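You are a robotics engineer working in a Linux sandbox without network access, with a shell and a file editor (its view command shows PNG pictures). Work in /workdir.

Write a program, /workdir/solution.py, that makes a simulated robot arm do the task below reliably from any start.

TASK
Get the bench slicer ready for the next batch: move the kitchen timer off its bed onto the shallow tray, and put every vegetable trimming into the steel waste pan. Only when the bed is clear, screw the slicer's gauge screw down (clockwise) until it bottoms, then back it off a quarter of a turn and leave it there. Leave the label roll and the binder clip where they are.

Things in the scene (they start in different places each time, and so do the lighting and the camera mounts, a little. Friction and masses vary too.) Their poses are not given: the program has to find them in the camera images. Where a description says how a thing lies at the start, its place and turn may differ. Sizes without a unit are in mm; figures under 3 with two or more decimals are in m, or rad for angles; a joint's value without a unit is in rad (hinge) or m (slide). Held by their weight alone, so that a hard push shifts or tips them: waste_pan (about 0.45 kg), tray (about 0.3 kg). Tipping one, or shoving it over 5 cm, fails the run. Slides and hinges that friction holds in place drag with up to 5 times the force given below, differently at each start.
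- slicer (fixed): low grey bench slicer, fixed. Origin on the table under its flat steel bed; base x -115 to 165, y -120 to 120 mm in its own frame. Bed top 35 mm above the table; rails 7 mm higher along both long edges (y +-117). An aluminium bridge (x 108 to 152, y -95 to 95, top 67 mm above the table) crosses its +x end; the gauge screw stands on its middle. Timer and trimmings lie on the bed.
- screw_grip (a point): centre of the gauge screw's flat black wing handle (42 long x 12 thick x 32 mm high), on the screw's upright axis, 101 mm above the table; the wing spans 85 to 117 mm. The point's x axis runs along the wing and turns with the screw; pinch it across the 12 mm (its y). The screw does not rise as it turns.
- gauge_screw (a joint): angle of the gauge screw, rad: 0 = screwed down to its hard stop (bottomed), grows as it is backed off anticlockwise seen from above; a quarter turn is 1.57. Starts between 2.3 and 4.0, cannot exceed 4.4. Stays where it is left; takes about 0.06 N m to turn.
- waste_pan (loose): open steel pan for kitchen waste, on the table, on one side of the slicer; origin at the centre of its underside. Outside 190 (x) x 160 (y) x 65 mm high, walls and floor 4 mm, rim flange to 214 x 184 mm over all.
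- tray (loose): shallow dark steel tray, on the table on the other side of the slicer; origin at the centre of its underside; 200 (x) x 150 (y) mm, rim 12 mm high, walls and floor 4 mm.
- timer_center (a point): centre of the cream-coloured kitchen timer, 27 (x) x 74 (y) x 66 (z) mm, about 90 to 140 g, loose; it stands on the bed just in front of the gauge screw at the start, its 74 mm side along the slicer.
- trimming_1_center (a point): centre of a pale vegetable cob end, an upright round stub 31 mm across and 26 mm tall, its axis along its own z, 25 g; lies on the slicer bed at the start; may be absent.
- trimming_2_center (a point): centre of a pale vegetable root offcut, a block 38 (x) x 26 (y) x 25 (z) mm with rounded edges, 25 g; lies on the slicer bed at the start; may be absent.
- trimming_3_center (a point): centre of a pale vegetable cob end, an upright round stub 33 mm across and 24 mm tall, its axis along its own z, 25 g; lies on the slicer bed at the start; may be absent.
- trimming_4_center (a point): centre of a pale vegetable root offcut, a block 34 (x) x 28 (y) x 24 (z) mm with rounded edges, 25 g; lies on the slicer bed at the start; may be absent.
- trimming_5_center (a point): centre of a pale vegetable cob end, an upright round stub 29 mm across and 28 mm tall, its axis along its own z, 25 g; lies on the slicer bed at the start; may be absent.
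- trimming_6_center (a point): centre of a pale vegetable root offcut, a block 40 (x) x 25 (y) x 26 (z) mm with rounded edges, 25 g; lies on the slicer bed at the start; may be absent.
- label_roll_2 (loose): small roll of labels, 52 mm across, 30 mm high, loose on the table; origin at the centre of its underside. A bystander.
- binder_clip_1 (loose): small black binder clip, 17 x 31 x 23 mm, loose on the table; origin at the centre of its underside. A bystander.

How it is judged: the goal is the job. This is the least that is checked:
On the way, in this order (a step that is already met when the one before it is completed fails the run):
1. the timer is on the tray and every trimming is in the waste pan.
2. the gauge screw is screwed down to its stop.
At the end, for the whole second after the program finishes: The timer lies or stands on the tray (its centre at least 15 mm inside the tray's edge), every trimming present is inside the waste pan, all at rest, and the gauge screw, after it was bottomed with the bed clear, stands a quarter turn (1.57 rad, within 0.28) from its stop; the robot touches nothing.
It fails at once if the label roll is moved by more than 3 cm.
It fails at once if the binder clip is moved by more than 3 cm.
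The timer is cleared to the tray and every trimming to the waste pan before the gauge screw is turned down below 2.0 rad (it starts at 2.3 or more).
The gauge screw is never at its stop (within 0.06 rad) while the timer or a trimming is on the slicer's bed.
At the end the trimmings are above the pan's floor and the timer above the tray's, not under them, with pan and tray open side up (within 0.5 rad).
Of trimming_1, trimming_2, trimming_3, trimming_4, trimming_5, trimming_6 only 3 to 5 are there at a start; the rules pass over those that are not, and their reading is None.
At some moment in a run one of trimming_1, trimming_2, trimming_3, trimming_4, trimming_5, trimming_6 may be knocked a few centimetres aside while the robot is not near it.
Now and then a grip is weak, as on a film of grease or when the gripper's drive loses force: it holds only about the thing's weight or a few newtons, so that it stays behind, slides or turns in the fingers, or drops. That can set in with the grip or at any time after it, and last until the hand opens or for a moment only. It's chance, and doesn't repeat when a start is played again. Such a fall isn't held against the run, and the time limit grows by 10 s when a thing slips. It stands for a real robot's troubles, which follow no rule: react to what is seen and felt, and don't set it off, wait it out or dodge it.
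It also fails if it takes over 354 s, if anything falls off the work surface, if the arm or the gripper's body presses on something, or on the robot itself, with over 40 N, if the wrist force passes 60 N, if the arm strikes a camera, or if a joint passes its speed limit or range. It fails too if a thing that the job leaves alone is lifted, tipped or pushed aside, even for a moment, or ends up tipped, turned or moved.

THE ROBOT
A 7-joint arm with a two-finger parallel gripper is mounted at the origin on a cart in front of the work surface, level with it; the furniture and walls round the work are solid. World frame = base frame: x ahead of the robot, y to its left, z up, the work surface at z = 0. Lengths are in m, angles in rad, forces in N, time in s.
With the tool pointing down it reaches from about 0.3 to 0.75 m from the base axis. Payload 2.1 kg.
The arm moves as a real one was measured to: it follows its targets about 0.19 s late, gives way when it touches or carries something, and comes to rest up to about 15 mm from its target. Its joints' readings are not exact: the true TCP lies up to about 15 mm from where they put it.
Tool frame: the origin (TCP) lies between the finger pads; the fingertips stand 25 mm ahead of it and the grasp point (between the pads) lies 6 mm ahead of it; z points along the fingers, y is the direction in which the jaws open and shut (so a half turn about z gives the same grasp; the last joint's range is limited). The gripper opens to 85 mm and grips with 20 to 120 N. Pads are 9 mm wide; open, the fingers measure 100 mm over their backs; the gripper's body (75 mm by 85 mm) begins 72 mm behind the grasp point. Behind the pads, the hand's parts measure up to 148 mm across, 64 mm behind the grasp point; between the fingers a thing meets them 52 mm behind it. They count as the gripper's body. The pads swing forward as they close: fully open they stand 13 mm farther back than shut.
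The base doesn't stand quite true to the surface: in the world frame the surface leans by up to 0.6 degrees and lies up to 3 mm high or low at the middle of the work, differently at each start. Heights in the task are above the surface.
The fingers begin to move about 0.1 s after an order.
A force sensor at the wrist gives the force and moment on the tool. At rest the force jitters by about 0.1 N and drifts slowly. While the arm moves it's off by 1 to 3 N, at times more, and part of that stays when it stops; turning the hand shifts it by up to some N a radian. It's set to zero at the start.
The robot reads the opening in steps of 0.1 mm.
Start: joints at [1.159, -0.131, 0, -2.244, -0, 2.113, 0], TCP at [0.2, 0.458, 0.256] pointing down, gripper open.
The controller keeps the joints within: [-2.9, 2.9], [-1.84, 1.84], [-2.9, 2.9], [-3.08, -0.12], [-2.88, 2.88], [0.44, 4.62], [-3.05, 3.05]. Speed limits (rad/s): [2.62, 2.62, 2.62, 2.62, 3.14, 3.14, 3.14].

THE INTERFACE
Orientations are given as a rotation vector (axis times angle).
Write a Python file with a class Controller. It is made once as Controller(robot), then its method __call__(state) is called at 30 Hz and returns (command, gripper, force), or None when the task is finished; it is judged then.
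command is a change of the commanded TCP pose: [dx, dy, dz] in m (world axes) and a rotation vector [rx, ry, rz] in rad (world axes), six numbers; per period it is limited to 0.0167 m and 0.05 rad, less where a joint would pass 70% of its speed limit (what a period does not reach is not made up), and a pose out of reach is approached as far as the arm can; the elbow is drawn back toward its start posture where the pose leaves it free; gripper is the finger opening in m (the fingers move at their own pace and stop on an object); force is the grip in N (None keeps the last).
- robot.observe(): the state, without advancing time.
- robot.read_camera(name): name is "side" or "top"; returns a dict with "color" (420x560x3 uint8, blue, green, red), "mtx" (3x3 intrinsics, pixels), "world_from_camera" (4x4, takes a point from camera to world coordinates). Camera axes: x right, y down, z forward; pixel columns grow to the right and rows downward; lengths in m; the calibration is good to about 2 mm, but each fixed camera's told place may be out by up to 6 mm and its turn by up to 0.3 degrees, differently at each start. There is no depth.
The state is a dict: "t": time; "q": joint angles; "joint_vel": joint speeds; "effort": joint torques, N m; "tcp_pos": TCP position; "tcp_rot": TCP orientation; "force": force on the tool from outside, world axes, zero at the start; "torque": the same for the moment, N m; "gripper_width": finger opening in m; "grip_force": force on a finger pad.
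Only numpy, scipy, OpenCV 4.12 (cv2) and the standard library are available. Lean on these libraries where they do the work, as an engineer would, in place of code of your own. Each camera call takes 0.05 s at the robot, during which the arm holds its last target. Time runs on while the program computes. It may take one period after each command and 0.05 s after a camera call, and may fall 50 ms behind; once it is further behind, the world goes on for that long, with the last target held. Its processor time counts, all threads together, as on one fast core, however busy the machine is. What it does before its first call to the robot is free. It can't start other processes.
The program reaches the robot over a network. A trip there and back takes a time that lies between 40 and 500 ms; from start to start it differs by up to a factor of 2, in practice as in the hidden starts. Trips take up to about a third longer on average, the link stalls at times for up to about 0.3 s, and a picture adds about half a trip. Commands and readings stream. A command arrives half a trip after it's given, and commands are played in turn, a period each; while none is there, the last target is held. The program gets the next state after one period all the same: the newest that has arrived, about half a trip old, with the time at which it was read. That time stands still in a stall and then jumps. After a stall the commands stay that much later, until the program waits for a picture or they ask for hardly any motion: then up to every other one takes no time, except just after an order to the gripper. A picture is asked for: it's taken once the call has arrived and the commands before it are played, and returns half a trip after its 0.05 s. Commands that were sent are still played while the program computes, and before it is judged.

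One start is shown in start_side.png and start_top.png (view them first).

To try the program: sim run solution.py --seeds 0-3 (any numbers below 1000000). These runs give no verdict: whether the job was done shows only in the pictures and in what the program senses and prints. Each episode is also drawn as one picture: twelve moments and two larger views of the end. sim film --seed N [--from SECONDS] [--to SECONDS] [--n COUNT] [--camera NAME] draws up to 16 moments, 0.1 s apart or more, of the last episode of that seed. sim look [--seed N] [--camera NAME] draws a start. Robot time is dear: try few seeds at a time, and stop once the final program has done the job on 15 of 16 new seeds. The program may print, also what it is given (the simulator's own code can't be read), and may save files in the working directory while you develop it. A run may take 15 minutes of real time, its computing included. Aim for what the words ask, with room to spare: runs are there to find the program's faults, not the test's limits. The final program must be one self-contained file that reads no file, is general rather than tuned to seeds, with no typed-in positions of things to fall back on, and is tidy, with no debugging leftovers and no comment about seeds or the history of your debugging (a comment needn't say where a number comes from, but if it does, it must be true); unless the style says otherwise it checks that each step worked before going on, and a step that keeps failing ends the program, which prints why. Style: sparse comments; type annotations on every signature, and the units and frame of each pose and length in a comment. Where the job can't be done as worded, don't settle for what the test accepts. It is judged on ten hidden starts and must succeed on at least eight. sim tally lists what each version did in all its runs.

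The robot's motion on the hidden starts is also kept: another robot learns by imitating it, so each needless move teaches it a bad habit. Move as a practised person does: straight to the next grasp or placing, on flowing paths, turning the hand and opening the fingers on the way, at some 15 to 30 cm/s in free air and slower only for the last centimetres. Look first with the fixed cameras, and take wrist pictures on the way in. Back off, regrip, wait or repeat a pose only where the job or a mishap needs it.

View /workdir/start_side.png

View /workdir/start_top.png

```bash
cd /workdir; ls -la; sim --help; sim run --help; sim look --help; sim film --help; nproc; python3 -V
```

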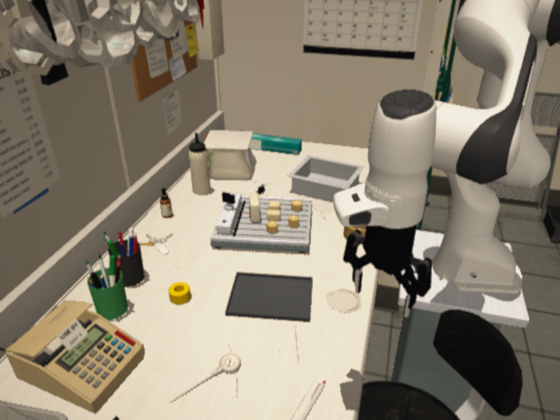

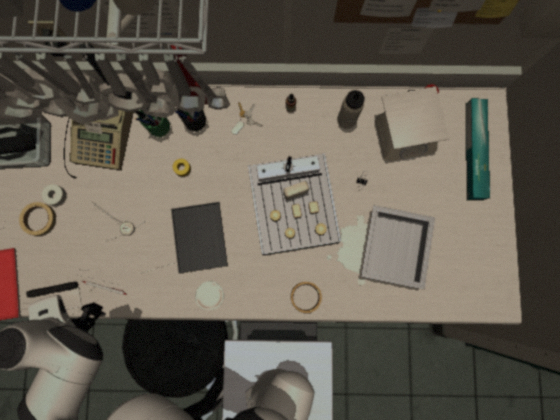

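```text
total 672
drwxr-xr-x  3 agent agent   4096 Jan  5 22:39 .
drwxr-xr-x 23 root  root    4096 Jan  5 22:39 ..
drwxr-xr-x  2 agent agent   4096 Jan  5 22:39 pics
-rw-r--r--  1 agent agent 308339 Jan  1  1970 start_side.png
-rw-r--r--  1 agent agent 360999 Jan  1  1970 start_top.png
usage: sim [-h] {run,look,film,tally} ...

positional arguments:
  {run,look,film,tally}

options:
  -h, --help            show this help message and exit
usage: sim run [-h] [--seeds SEEDS] [--film] program

positional arguments:
  program

options:
  -h, --help     show this help message and exit
  --seeds SEEDS
  --film
usage: sim look [-h] [--seed SEED] [--camera CAMERA]

options:
  -h, --help       show this help message and exit
  --seed SEED
  --camera CAMERA
usage: sim film [-h] [--seed SEED] [--from START] [--to STOP] [--n N]
                [--camera CAMERA]

options:
  -h, --help       show this help message and exit
  --seed SEED
  --from START
  --to STOP
  --n N
  --camera CAMERA
4
Python 3.13.15
```

```bash
cd /workdir; mkdir -p data; cat > grab.py <<'E'
import numpy as np, pickle, time, os
class Controller:
    def __init__(s, robot): s.r=robot
    def __call__(s, st):
        d={'st':st}
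        for n in ('top','side'):
            d[n]=s.r.read_camera(n); print(s.r.observe()['t'])
        d['top2']=s.r.read_camera('top');d['side2']=s.r.read_camera('side')
        f='data/g_%d.pkl'%time.time_ns()
        pickle.dump(d,open(f,'wb')); print(f)
        print(st, d['top']['mtx'], d['top']['world_from_camera'], d['side']['mtx'], d['side']['world_from_camera'])
        return None
E
time sim run grab.py --seeds 0; sim look --seed 1; sim look --seed 1 --camera top; ls pics data; sim tally
```

```text
seed 0: ran (2.53 s)
  peaks (forces smoothed over 0.04 s; joint_speed as a share of its limit): {'wrist_N': 0.05, 'joint_speed': 0.0}
  printed:
    0.2333
    0.5583
    data/g_1799188779108539271.pkl
    {'t': 0.0, 'q': array([ 1.15899805e+00, -1.28298640e-01,  3.96328607e-06, -2.24355901e+00,
            1.34794078e-07,  2.11220191e+00,  3.80904700e-06]), 'joint_vel': array([-1.02936530e-03, -3.48508486e-05, -4.73974512e-04,  5.08616690e-04,
            3.11516834e-04,  1.61973195e-03, -3.34707400e-04]), 'effort': array([ -0.08127509, -27.00338633,  -0.1902455 ,  23.28069607,
             0.6752109 ,   2.42511312,   0.0544025 ]), 'tcp_pos': array([0.2000316 , 0.45798323, 0.25493894]), 'tcp_rot': array([ 2.62728323,  1.71943261, -0.00401739]), 'force': array([0., 0., 0.]), 'torque': array([-0.00370726, -0.00239799, -0.00557631]), 'grip_force': 0.0, 'gripper_width': 0.085386} [[459.10335226   0.         276.81229883]
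     [  0.         459.10335226 210.2256482 ]
     [  0.           0.           1.        ]] [[ 0.00261961 -0.9879991   0.15443739  0.33628578]
     [-0.99999081 -0.00206424  0.00375632  0.00444242]
     [-0.00339245 -0.15444581 -0.98799544  1.38885449]
     [ 0.          0.          0.          1.        ]] [[464.97969522   0.         278.46491795]
     [  0.         464.97969522 208.91976499]
     [  0.           0.           1.        ]] [[-0.96192826 -0.13345699  0.2385021   0.20203714]
     [-0.27297884  0.51159601 -0.81470981  1.06590709]
     [-0.013288   -0.84879842 -0.5285496   0.79252419]
     [ 0.          0.          0.          1.        ]]
1 run
picture: /workdir/pics/look_1.png
picture: /workdir/pics/look_2.png
data:
g_1799188779108539271.pkl

pics:
look_1.png
look_2.png
version 1, grab.py: 1 runs, on seeds 0; peak wrist force 0 N, highest fall 0 mm, largest shift of a thing to be left alone 0 mm
The program as it stands hasn't run.

real	0m7.736s
user	0m0.032s
sys	0m0.004s
```

```bash
cd /workdir; sim run grab.py --seeds 1-15 > g.log; grep -E "^seed|data/" g.log; python3 - <<'E'
import re,os
t=open('g.log').read()
for s,f in re.findall(r'seed (\d+):.*?(data/g_\d+.pkl)',t,re.S): os.rename(f,'data/s%s.pkl'%s)
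E
mv data/g_*.pkl data/s0.pkl; ls data; python3 -c "import cv2,scipy,matplotlib"
```

View /workdir/pics/look_1.png

```text
seed 1: ran (2.53 s)
    data/g_1799188798700379783.pkl
seed 2: ran (2.69 s)
    data/g_1799188799757449500.pkl
seed 3: ran (2.26 s)
    data/g_1799188799041636413.pkl
seed 4: ran (2.23 s)
    data/g_1799188800417698701.pkl
seed 5: ran (2.83 s)
    data/g_1799188806665201068.pkl
seed 6: ran (2.83 s)
    data/g_1799188806937106382.pkl
seed 7: ran (2.43 s)
    data/g_1799188808167084919.pkl
seed 8: ran (2.88 s)
    data/g_1799188808788794282.pkl
seed 9: ran (2.33 s)
    data/g_1799188814080078876.pkl
seed 10: ran (2.78 s)
    data/g_1799188813938264625.pkl
seed 11: ran (2.59 s)
    data/g_1799188815076659077.pkl
seed 12: ran (2.41 s)
    data/g_1799188816087702627.pkl
seed 13: ran (2.51 s)
    data/g_1799188820669548754.pkl
seed 14: ran (2.43 s)
    data/g_1799188819825709404.pkl
seed 15: ran (2.28 s)
    data/g_1799188821174656744.pkl
s0.pkl
s1.pkl
s10.pkl
s11.pkl
s12.pkl
s13.pkl
s14.pkl
s15.pkl
s2.pkl
s3.pkl
s4.pkl
s5.pkl
s6.pkl
s7.pkl
s8.pkl
s9.pkl
Traceback (most recent call last):
  File "<string>", line 1, in <module>
    import cv2,scipy,matplotlib
ModuleNotFoundError: No module named 'matplotlib'
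```

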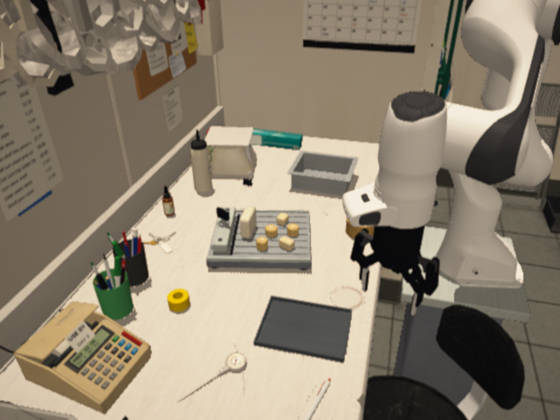

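```bash
cd /workdir; cat > viz.py <<'E'
import numpy as np, cv2, pickle
def load(s): return pickle.load(open(f'data/s{s}.pkl','rb'))
def proj(c,P):
    T=np.linalg.inv(c['world_from_camera']); p=(np.asarray(P,float)@T[:3,:3].T+T[:3,3])@c['mtx'].T
    return p[...,:2]/p[...,2:]
def ortho(c,z,x0,x1,y0,y1,res):
    X,Y=np.meshgrid(np.arange(x1,x0,-res),np.arange(y1,y0,-res),indexing='ij')
    uv=proj(c,np.stack([X,Y,X*0+z],-1)).astype(np.float32)
    return cv2.remap(c['color'],uv[...,0],uv[...,1],cv2.INTER_CUBIC)
def mont(ims,n):
    ims=list(ims)
    while len(ims)%n: ims.append(ims[0]*0)
    return np.vstack([np.hstack(ims[i:i+n]) for i in range(0,len(ims),n)])
if __name__=='__main__':
    D=[load(s) for s in range(16)]
    cv2.imwrite('pics/m_top.png',mont([ortho(d['top'],0.0,0.2,0.9,-0.55,0.55,0.0025) for d in D],4))
    cv2.imwrite('pics/m_side.png',mont([cv2.resize(d['side']['color'][130:380,150:420],None,fx=1.7,fy=1.7,interpolation=cv2.INTER_CUBIC) for d in D],4))
    for d in D: print(d['top']['world_from_camera'][:3,3].round(3),d['side']['world_from_camera'][:3,3].round(3),(d['top']['color'].astype(float)-d['top2']['color']).std(),(d['side']['color'].astype(float)-d['side2']['color']).std())
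E
python3 viz.py
```

View /workdir/pics/m_top.png

View /workdir/pics/m_side.png

```text
[0.336 0.004 1.389] [0.202 1.066 0.793] 2.7942796685393354 0.9429230223814329
[0.347 0.002 1.383] [0.226 1.076 0.809] 2.8407616701852096 0.9253607808864911
[ 0.32  -0.016  1.409] [0.223 1.065 0.808] 2.8269979555407625 0.9078457018260727
[ 0.323 -0.011  1.401] [0.194 1.065 0.796] 2.807830342709098 0.9553065669038955
[0.346 0.002 1.382] [0.213 1.078 0.811] 2.8565968554918375 0.937506398735197
[ 0.313 -0.012  1.407] [0.231 1.058 0.801] 2.9162969878121623 0.9372874730943114
[ 0.33  -0.021  1.413] [0.211 1.064 0.815] 2.935097831731777 0.962695226312789
[ 3.310e-01 -1.000e-03  1.379e+00] [0.2   1.045 0.786] 2.9819925592508145 0.9085494308534621
[0.316 0.007 1.401] [0.233 1.079 0.801] 2.8552222596015624 0.8913881448806171
[0.319 0.    1.406] [0.226 1.053 0.788] 2.857706339869015 0.880906064832798
[ 0.335 -0.009  1.415] [0.222 1.088 0.791] 2.734415697177688 0.9028236204473856
[0.308 0.003 1.376] [0.204 1.07  0.781] 2.8435524706254425 0.9051048578632276
[ 3.080e-01 -1.000e-03  1.411e+00] [0.22  1.063 0.798] 2.8608345563524495 0.9351355081924159
[ 0.344 -0.018  1.389] [0.234 1.05  0.793] 2.785164120217249 0.9107428781796842
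[3.060e-01 1.000e-03 1.378e+00] [0.231 1.087 0.783] 2.7695362929365537 0.9621964228250143
[ 0.313 -0.026  1.376] [0.233 1.047 0.807] 2.7853397795812214 0.9781410397473297
```

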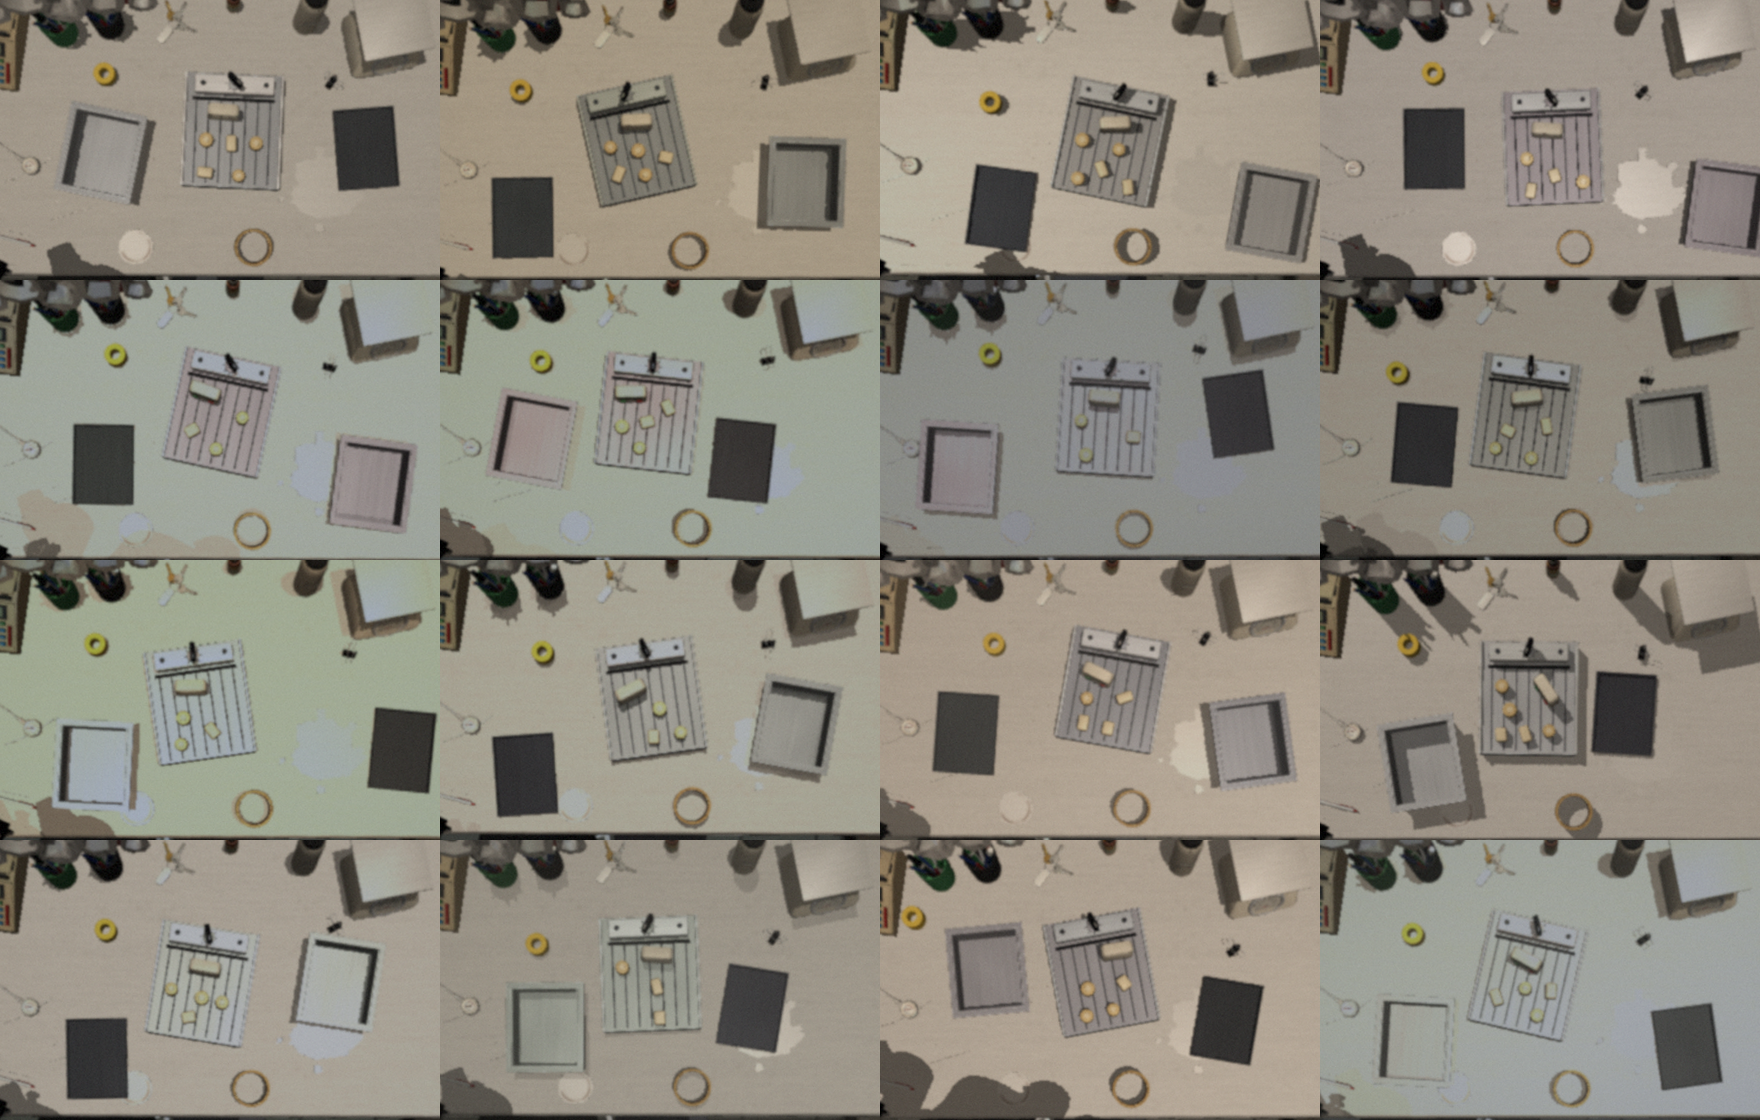

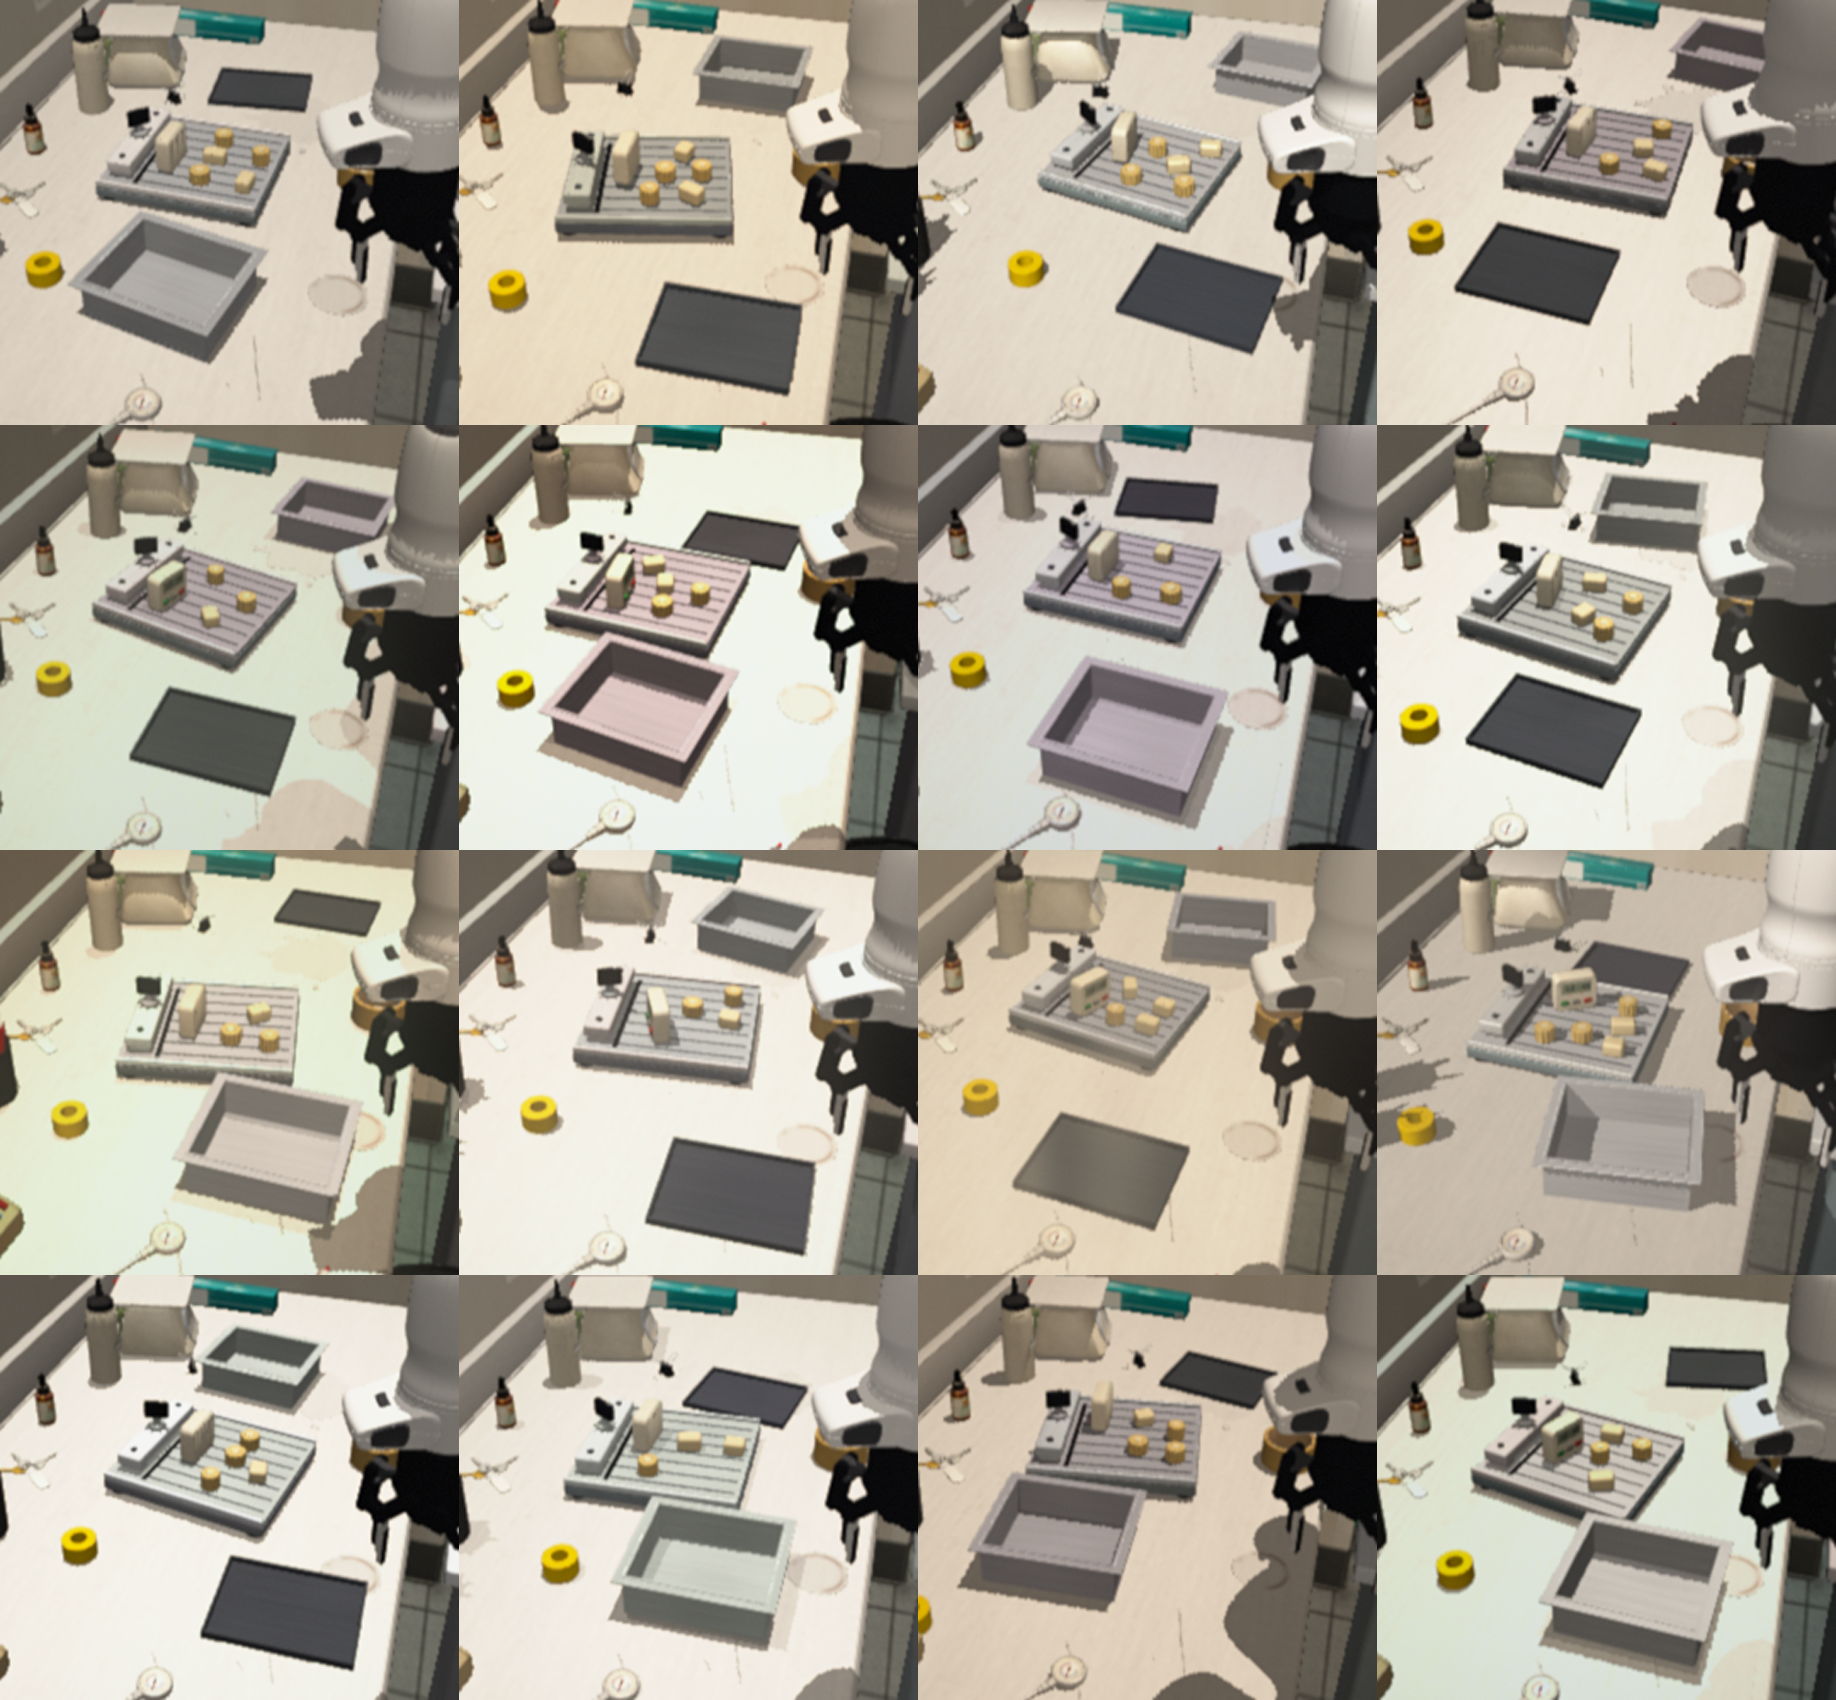

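```bash
cd /workdir; cat > v2.py <<'E'
from viz import *
D=[load(s) for s in (0,4,6,8,11,15)]
def st(im): return np.clip(im*(235/np.percentile(im,99.5)),0,255).astype(np.uint8)
cv2.imwrite('pics/a.png',mont([st(ortho(d['top'],0.035,0.36,0.76,-0.2,0.2,0.0007)) for d in D],3))
cv2.imwrite('pics/b.png',mont([cv2.resize(d['side']['color'][180:280,195:335],None,fx=5,fy=5,interpolation=cv2.INTER_CUBIC) for d in D],2))
cv2.imwrite('pics/c.png',np.hstack([cv2.resize(D[0][k]['color'],None,fx=1.7,fy=1.7,interpolation=cv2.INTER_CUBIC) for k in ('top','side')]))
E
python3 v2.py
```

View /workdir/pics/a.png

View /workdir/pics/b.png

View /workdir/pics/c.png

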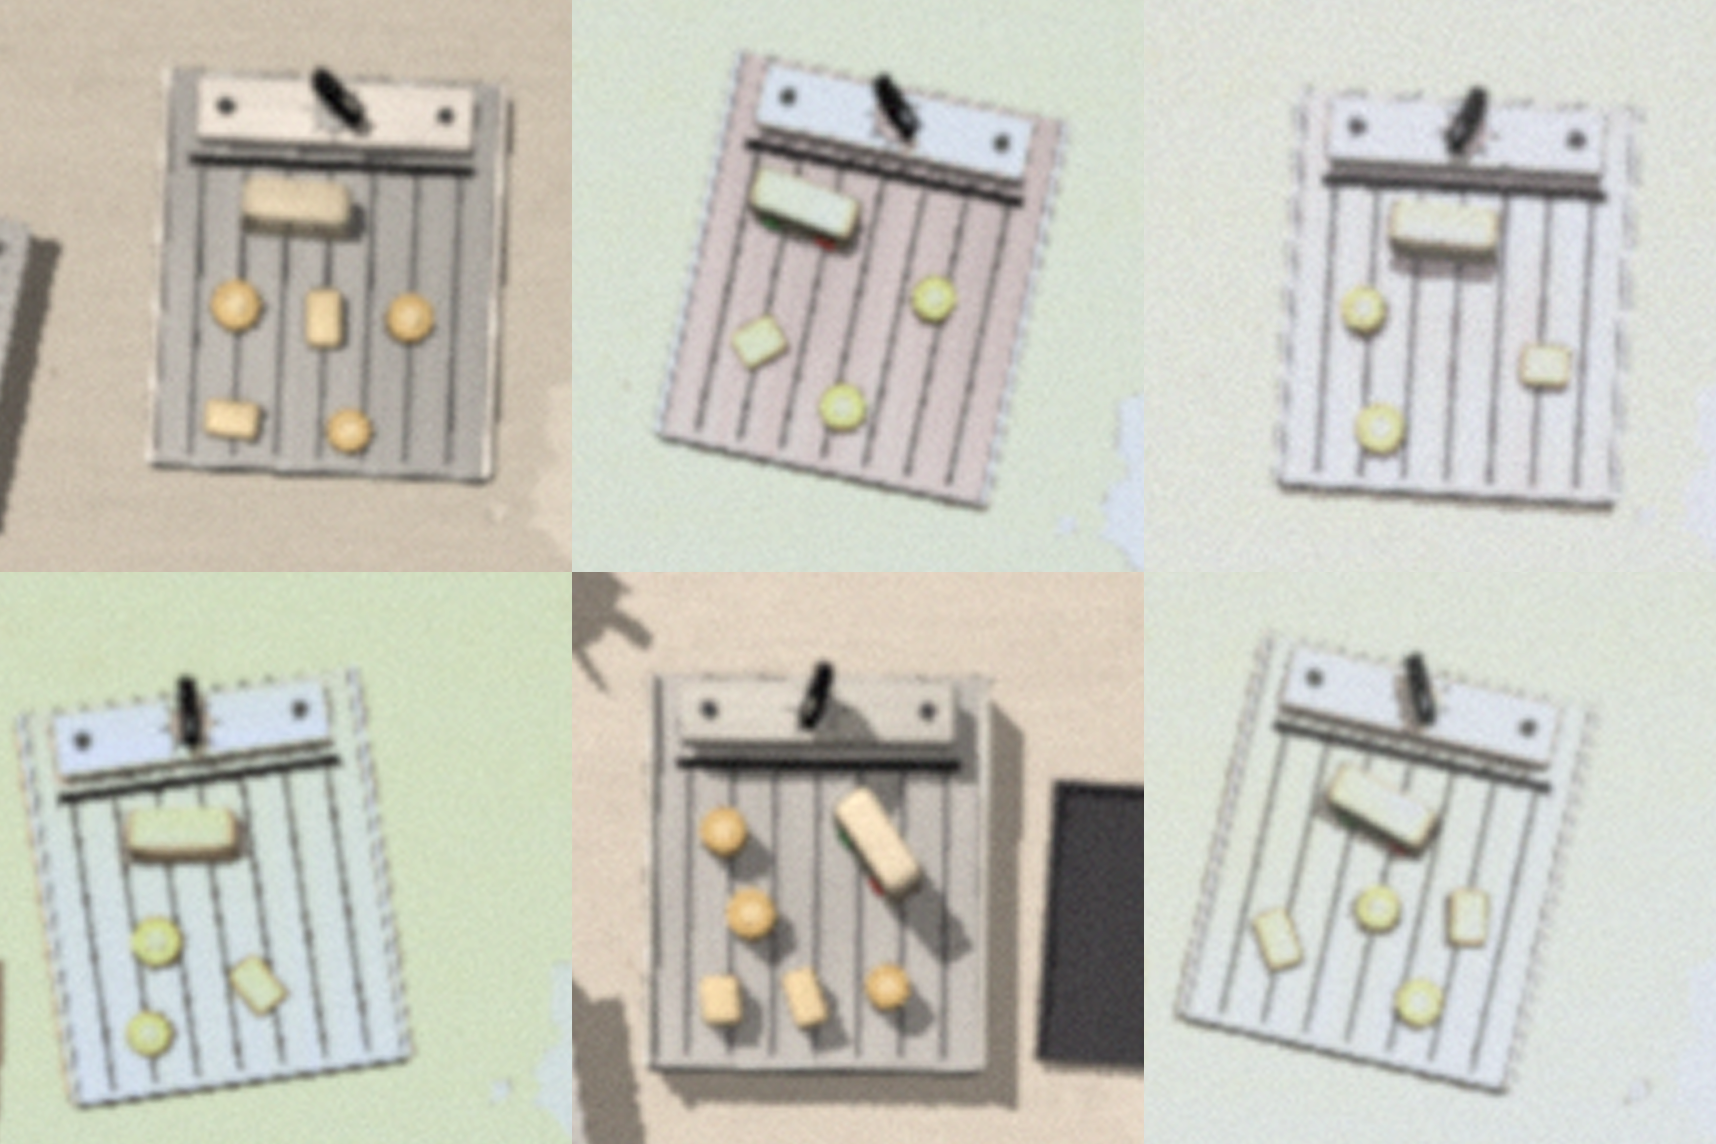

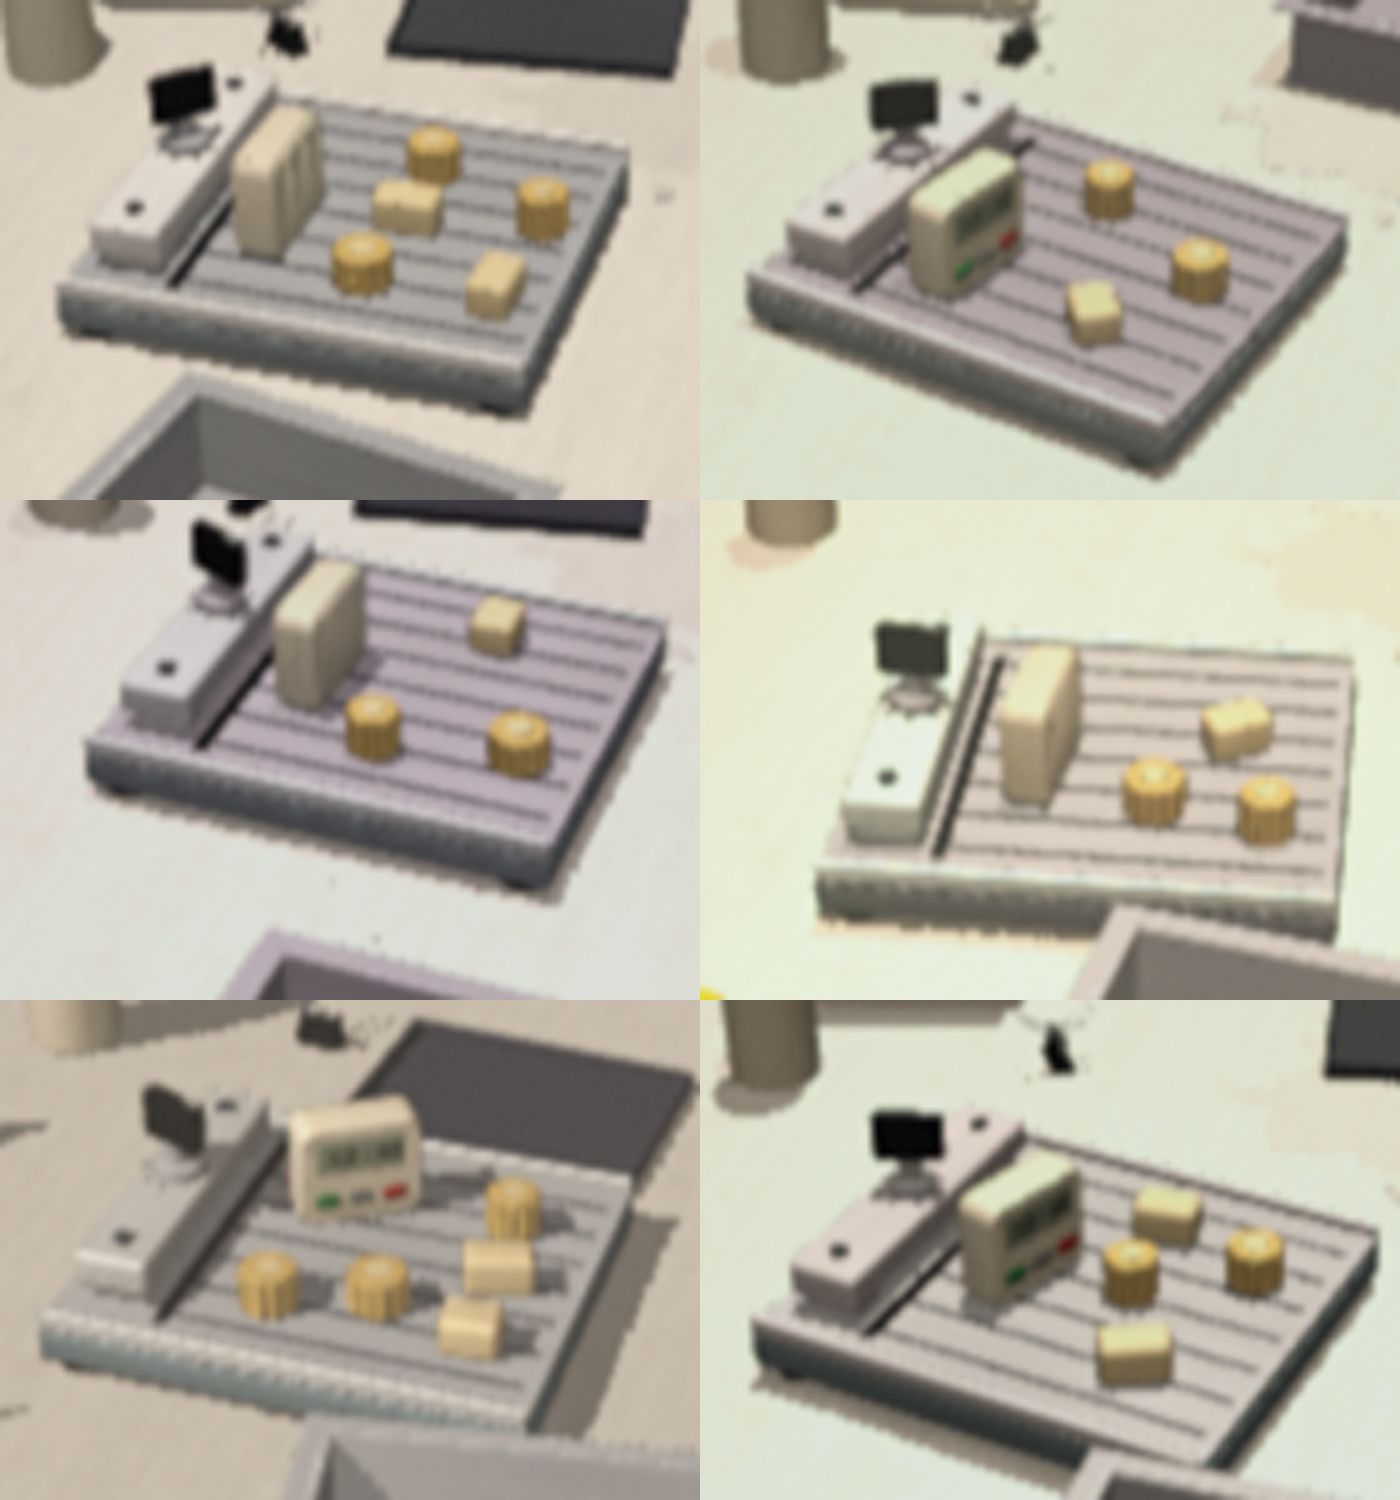

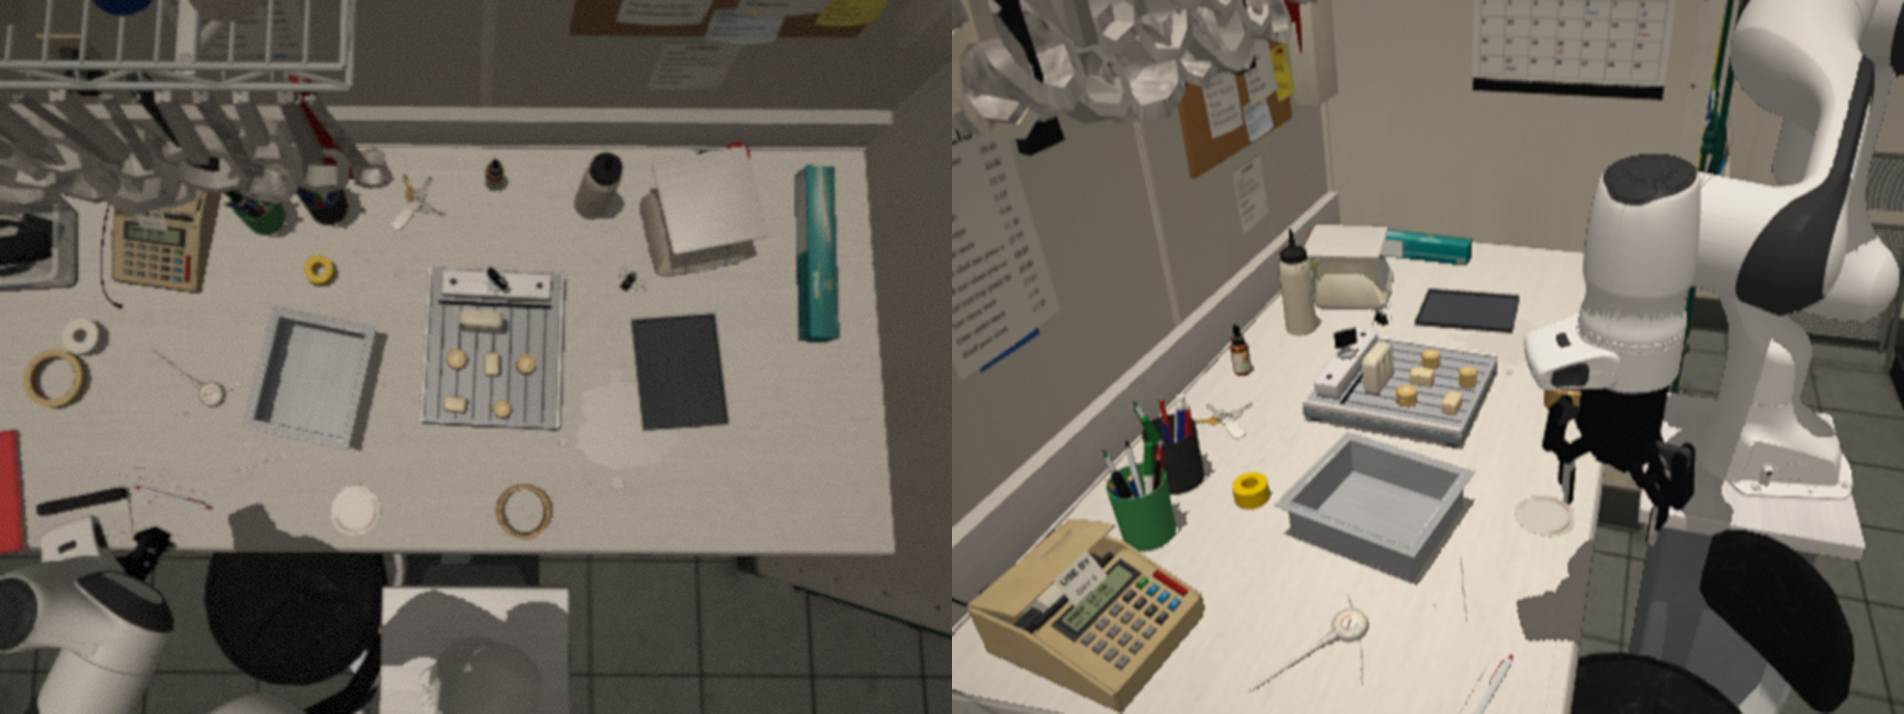

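```bash
cd /workdir; cat > p1.py <<'E'
from viz import *
from scipy.optimize import minimize
from scipy.ndimage import map_coordinates
import time
def place(pose,P):
    c,s=np.cos(pose[2]),np.sin(pose[2]); P=np.asarray(P,float)
    return np.stack([pose[0]+c*P[...,0]-s*P[...,1],pose[1]+s*P[...,0]+c*P[...,1],P[...,2]],-1)
def dark(im,k=7):
    g=np.log(im.astype(np.float32).mean(2)+8)
    g=cv2.GaussianBlur(g,(0,0),0.6)
    return cv2.morphologyEx(g,cv2.MORPH_BLACKHAT,cv2.getStructuringElement(cv2.MORPH_ELLIPSE,(k,k)))
BX=0.092
G=np.array([[x,y,0.035] for y in np.arange(-3,4)*0.03 for x in np.linspace(-0.1,0.08,19)])
B=np.array([[BX,y,0.035] for y in np.linspace(-0.09,0.09,19)])
O=np.array([[0.13,0.075,0.068],[0.13,-0.075,0.068]])
def samp(im,c,P):
    uv=proj(c,P); return map_coordinates(im,[uv[...,1],uv[...,0]],order=1,mode='nearest')
def coarse(c):
    d=np.minimum(dark(c['color']),0.5); res=0.003
    o=ortho({**c,'color':d},0.035,0.25,0.9,-0.35,0.35,res)
    best=(-1,)
    for a in np.arange(-0.6,0.61,0.04):
        t=np.zeros((131,131),np.float32)
        px=lambda p:tuple(np.round((65-place([0,0,a],p)[[1,0]]/res)*16).astype(int))
        for y in np.arange(-3,4)*0.03: cv2.line(t,px([-0.105,y,0]),px([0.085,y,0]),0.5,1,8,4)
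        cv2.line(t,px([BX,-0.095,0]),px([BX,0.095,0]),1,2,8,4)
        for y in(-0.076,0,0.076): cv2.circle(t,px([0.138,y,0]),32,1,-1,8,4)
        r=cv2.matchTemplate(o,cv2.GaussianBlur(t,(0,0),1),cv2.TM_CCOEFF_NORMED)
        _,m,_,l=cv2.minMaxLoc(r)
        if m>best[0]: best=(m,np.array([0.9-(l[1]+65)*res,0.35-(l[0]+65)*res,a]))
    return best
def refine(c,p0,blade=1):
    d=np.minimum(dark(c['color']),0.7)
    for s in (1.5,0.6):
        b=cv2.GaussianBlur(d,(0,0),s)
        f=lambda p:-(3*np.minimum(samp(b,c,place(p,G)),0.3).mean()+blade*samp(b,c,place(p,B)).mean()+samp(b,c,place(p,O)).mean())
        r=minimize(f,p0,method='Nelder-Mead',options=dict(initial_simplex=p0+np.vstack([np.zeros(3),np.diag([.003,.003,.01])]),xatol=1e-4,fatol=1e-4)); p0=r.x
    return p0,-r.fun
if __name__=='__main__':
    A=[];S=[]
    for s in range(16):
        d=load(s);t=time.time();m,p=coarse(d['top']);p1,f=refine(d['top'],p,0);p2,f2=refine(d['side'],p1,1);p2,f2=refine(d['side'],p2,0)
        print(s,round(m,2),p.round(3),p1.round(4),round(f,2),((p2-p1)*1000).round(1),round(f2,2),time.time()-t)
        X,Y=np.meshgrid(np.arange(0.2,-0.15,-0.0005),np.arange(0.15,-0.15,-0.0005),indexing='ij')
        r=[]
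        for c,p,z in((d['top'],p1,0.035),(d['top'],p1,0.067),(d['side'],p2,0.035)):
            uv=proj(c,place(p,np.stack([X,Y,X*0+z],-1))).astype(np.float32)
            r.append(cv2.remap(c['color'],uv[...,0],uv[...,1],cv2.INTER_CUBIC))
        A.append(np.hstack(r))
    M=np.median(A,0); cv2.imwrite('pics/a.png',M)
    g=M.mean(2)
    for off in (0,1200):
        pr=g[:,off+130:off+470].mean(1); print([(round(0.2-i*.0005,4),int(pr[i])) for i in range(180,240,2)])
        pr=g[350:580,off:off+600].mean(0); print([round(0.15-i*.0005,4) for i in range(10,590) if pr[i]==pr[i-10:i+10].min()])
E
python3 p1.py
```

View /workdir/pics/a.png

```text
0 0.62 [ 0.552 -0.028 -0.04 ] [ 0.5448 -0.028  -0.0461] 1.09 [-8.8 11.5  2.8] 0.78 0.1268002986907959
1 0.61 [0.531 0.056 0.2  ] [0.5223 0.052  0.2167] 0.95 [ 20.4 -26.3 180. ] 0.82 0.11697268486022949
2 0.43 [ 0.525 -0.022 -0.2  ] [ 0.5185 -0.0188 -0.2165] 1.0 [-2.4 13.5 17.2] 0.77 0.11540722846984863
3 0.59 [ 0.51  -0.031  0.04 ] [ 0.505 -0.031  0.044] 1.13 [ 2.8 -1.7  7.2] 0.91 0.11753463745117188
4 0.59 [ 0.549  0.002 -0.2  ] [ 0.5403  0.0029 -0.2164] 1.11 [ 6.6  1.8 12.2] 0.84 0.1138772964477539
5 0.56 [ 0.546  0.029 -0.12 ] [ 0.5384  0.0303 -0.1067] 1.07 [ 0.8  1.1 -3.8] 0.94 0.11436891555786133
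6 0.54 [ 0.537 -0.019 -0.04 ] [ 0.5281 -0.0173 -0.0588] 0.96 [ 0.9 -0.6 -7.3] 0.95 0.11638498306274414
7 0.56 [ 0.543  0.038 -0.12 ] [ 0.5336  0.0397 -0.1326] 1.19 [-0.6  0.  -6.6] 0.98 0.11561107635498047
8 0.56 [0.525 0.047 0.16 ] [0.5159 0.0467 0.147 ] 1.16 [  1.  -10.3   1.7] 0.8 0.11166667938232422
9 0.59 [0.537 0.02  0.16 ] [0.5254 0.019  0.1423] 1.06 [14.9 -6.6 15.3] 0.33 0.11772608757019043
10 0.64 [ 0.555 -0.028 -0.16 ] [ 0.5484 -0.027  -0.1814] 0.92 [-1.4  9.3 20.3] 0.55 0.11801385879516602
11 0.62 [0.531 0.029 0.   ] [ 0.5237  0.0291 -0.0066] 1.01 [-7.6  2.  31.1] 0.42 0.11894917488098145
12 0.6 [ 0.522  0.047 -0.16 ] [ 0.5135  0.0491 -0.1599] 1.15 [ 3.4 -4.   3.2] 0.91 0.10976171493530273
13 0.62 [0.546 0.023 0.04 ] [0.5387 0.024  0.0384] 1.06 [-8.4 -3.6 14.3] 0.85 0.10746121406555176
14 0.7 [ 0.549 -0.007  0.2  ] [ 0.5396 -0.0069  0.1854] 1.12 [ 6.8 -5.4 -7.7] 0.94 0.11671137809753418
15 0.43 [ 0.54   0.032 -0.2  ] [ 0.5334  0.0352 -0.2247] 0.91 [-4.7  4.7  0.7] 0.98 0.11105751991271973
[(0.11, 81), (0.109, 86), (0.108, 91), (0.107, 95), (0.106, 96), (0.105, 91), (0.104, 80), (0.103, 66), (0.102, 54), (0.101, 46), (0.1, 45), (0.099, 48), (0.098, 55), (0.097, 66), (0.096, 80), (0.095, 94), (0.094, 106), (0.093, 116), (0.092, 123), (0.091, 128), (0.09, 131), (0.089, 132), (0.088, 133), (0.087, 134), (0.086, 134), (0.085, 134), (0.084, 135), (0.083, 136), (0.082, 136), (0.081, 137)]
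[0.138, 0.114, 0.09, 0.0725, 0.06, 0.0445, 0.03, 0.0175, 0.0, -0.016, -0.03, -0.06, -0.09, -0.113, -0.138]
[(0.11, 140), (0.109, 149), (0.108, 154), (0.107, 155), (0.106, 154), (0.105, 150), (0.104, 141), (0.103, 130), (0.102, 120), (0.101, 112), (0.1, 108), (0.099, 109), (0.098, 114), (0.097, 123), (0.096, 132), (0.095, 142), (0.094, 151), (0.093, 154), (0.092, 155), (0.091, 155), (0.09, 153), (0.089, 151), (0.088, 149), (0.087, 146), (0.086, 143), (0.085, 141), (0.084, 138), (0.083, 136), (0.082, 134), (0.081, 133)]
[0.136, 0.0895, 0.059, 0.03, -0.0005, -0.03, -0.0595, -0.088, -0.0885, -0.1165]
[ WARN:0@3.324] global loadsave.cpp:1063 imwrite_ Unsupported depth image for selected encoder is fallbacked to CV_8U.
```

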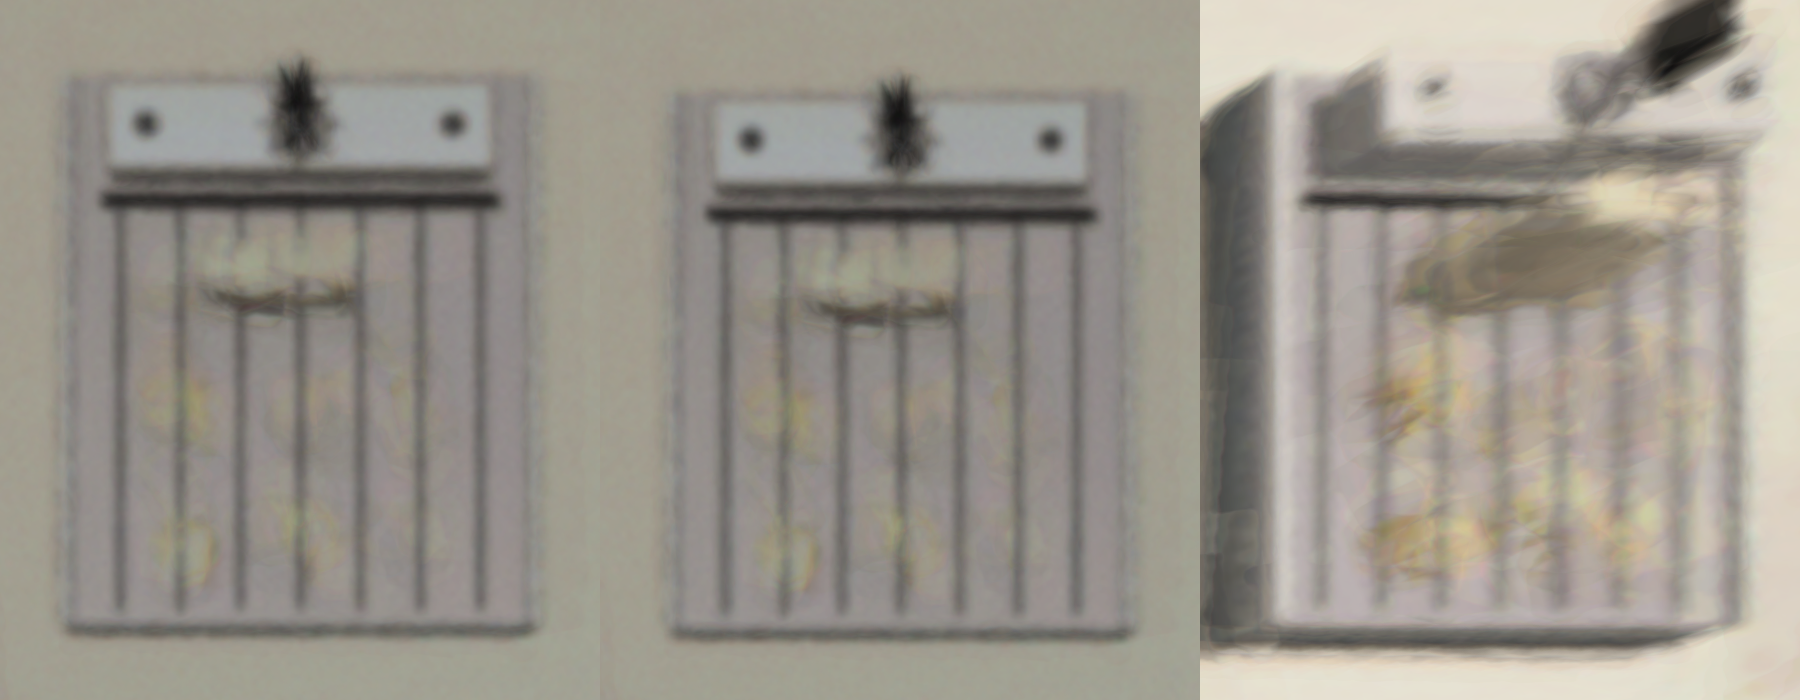

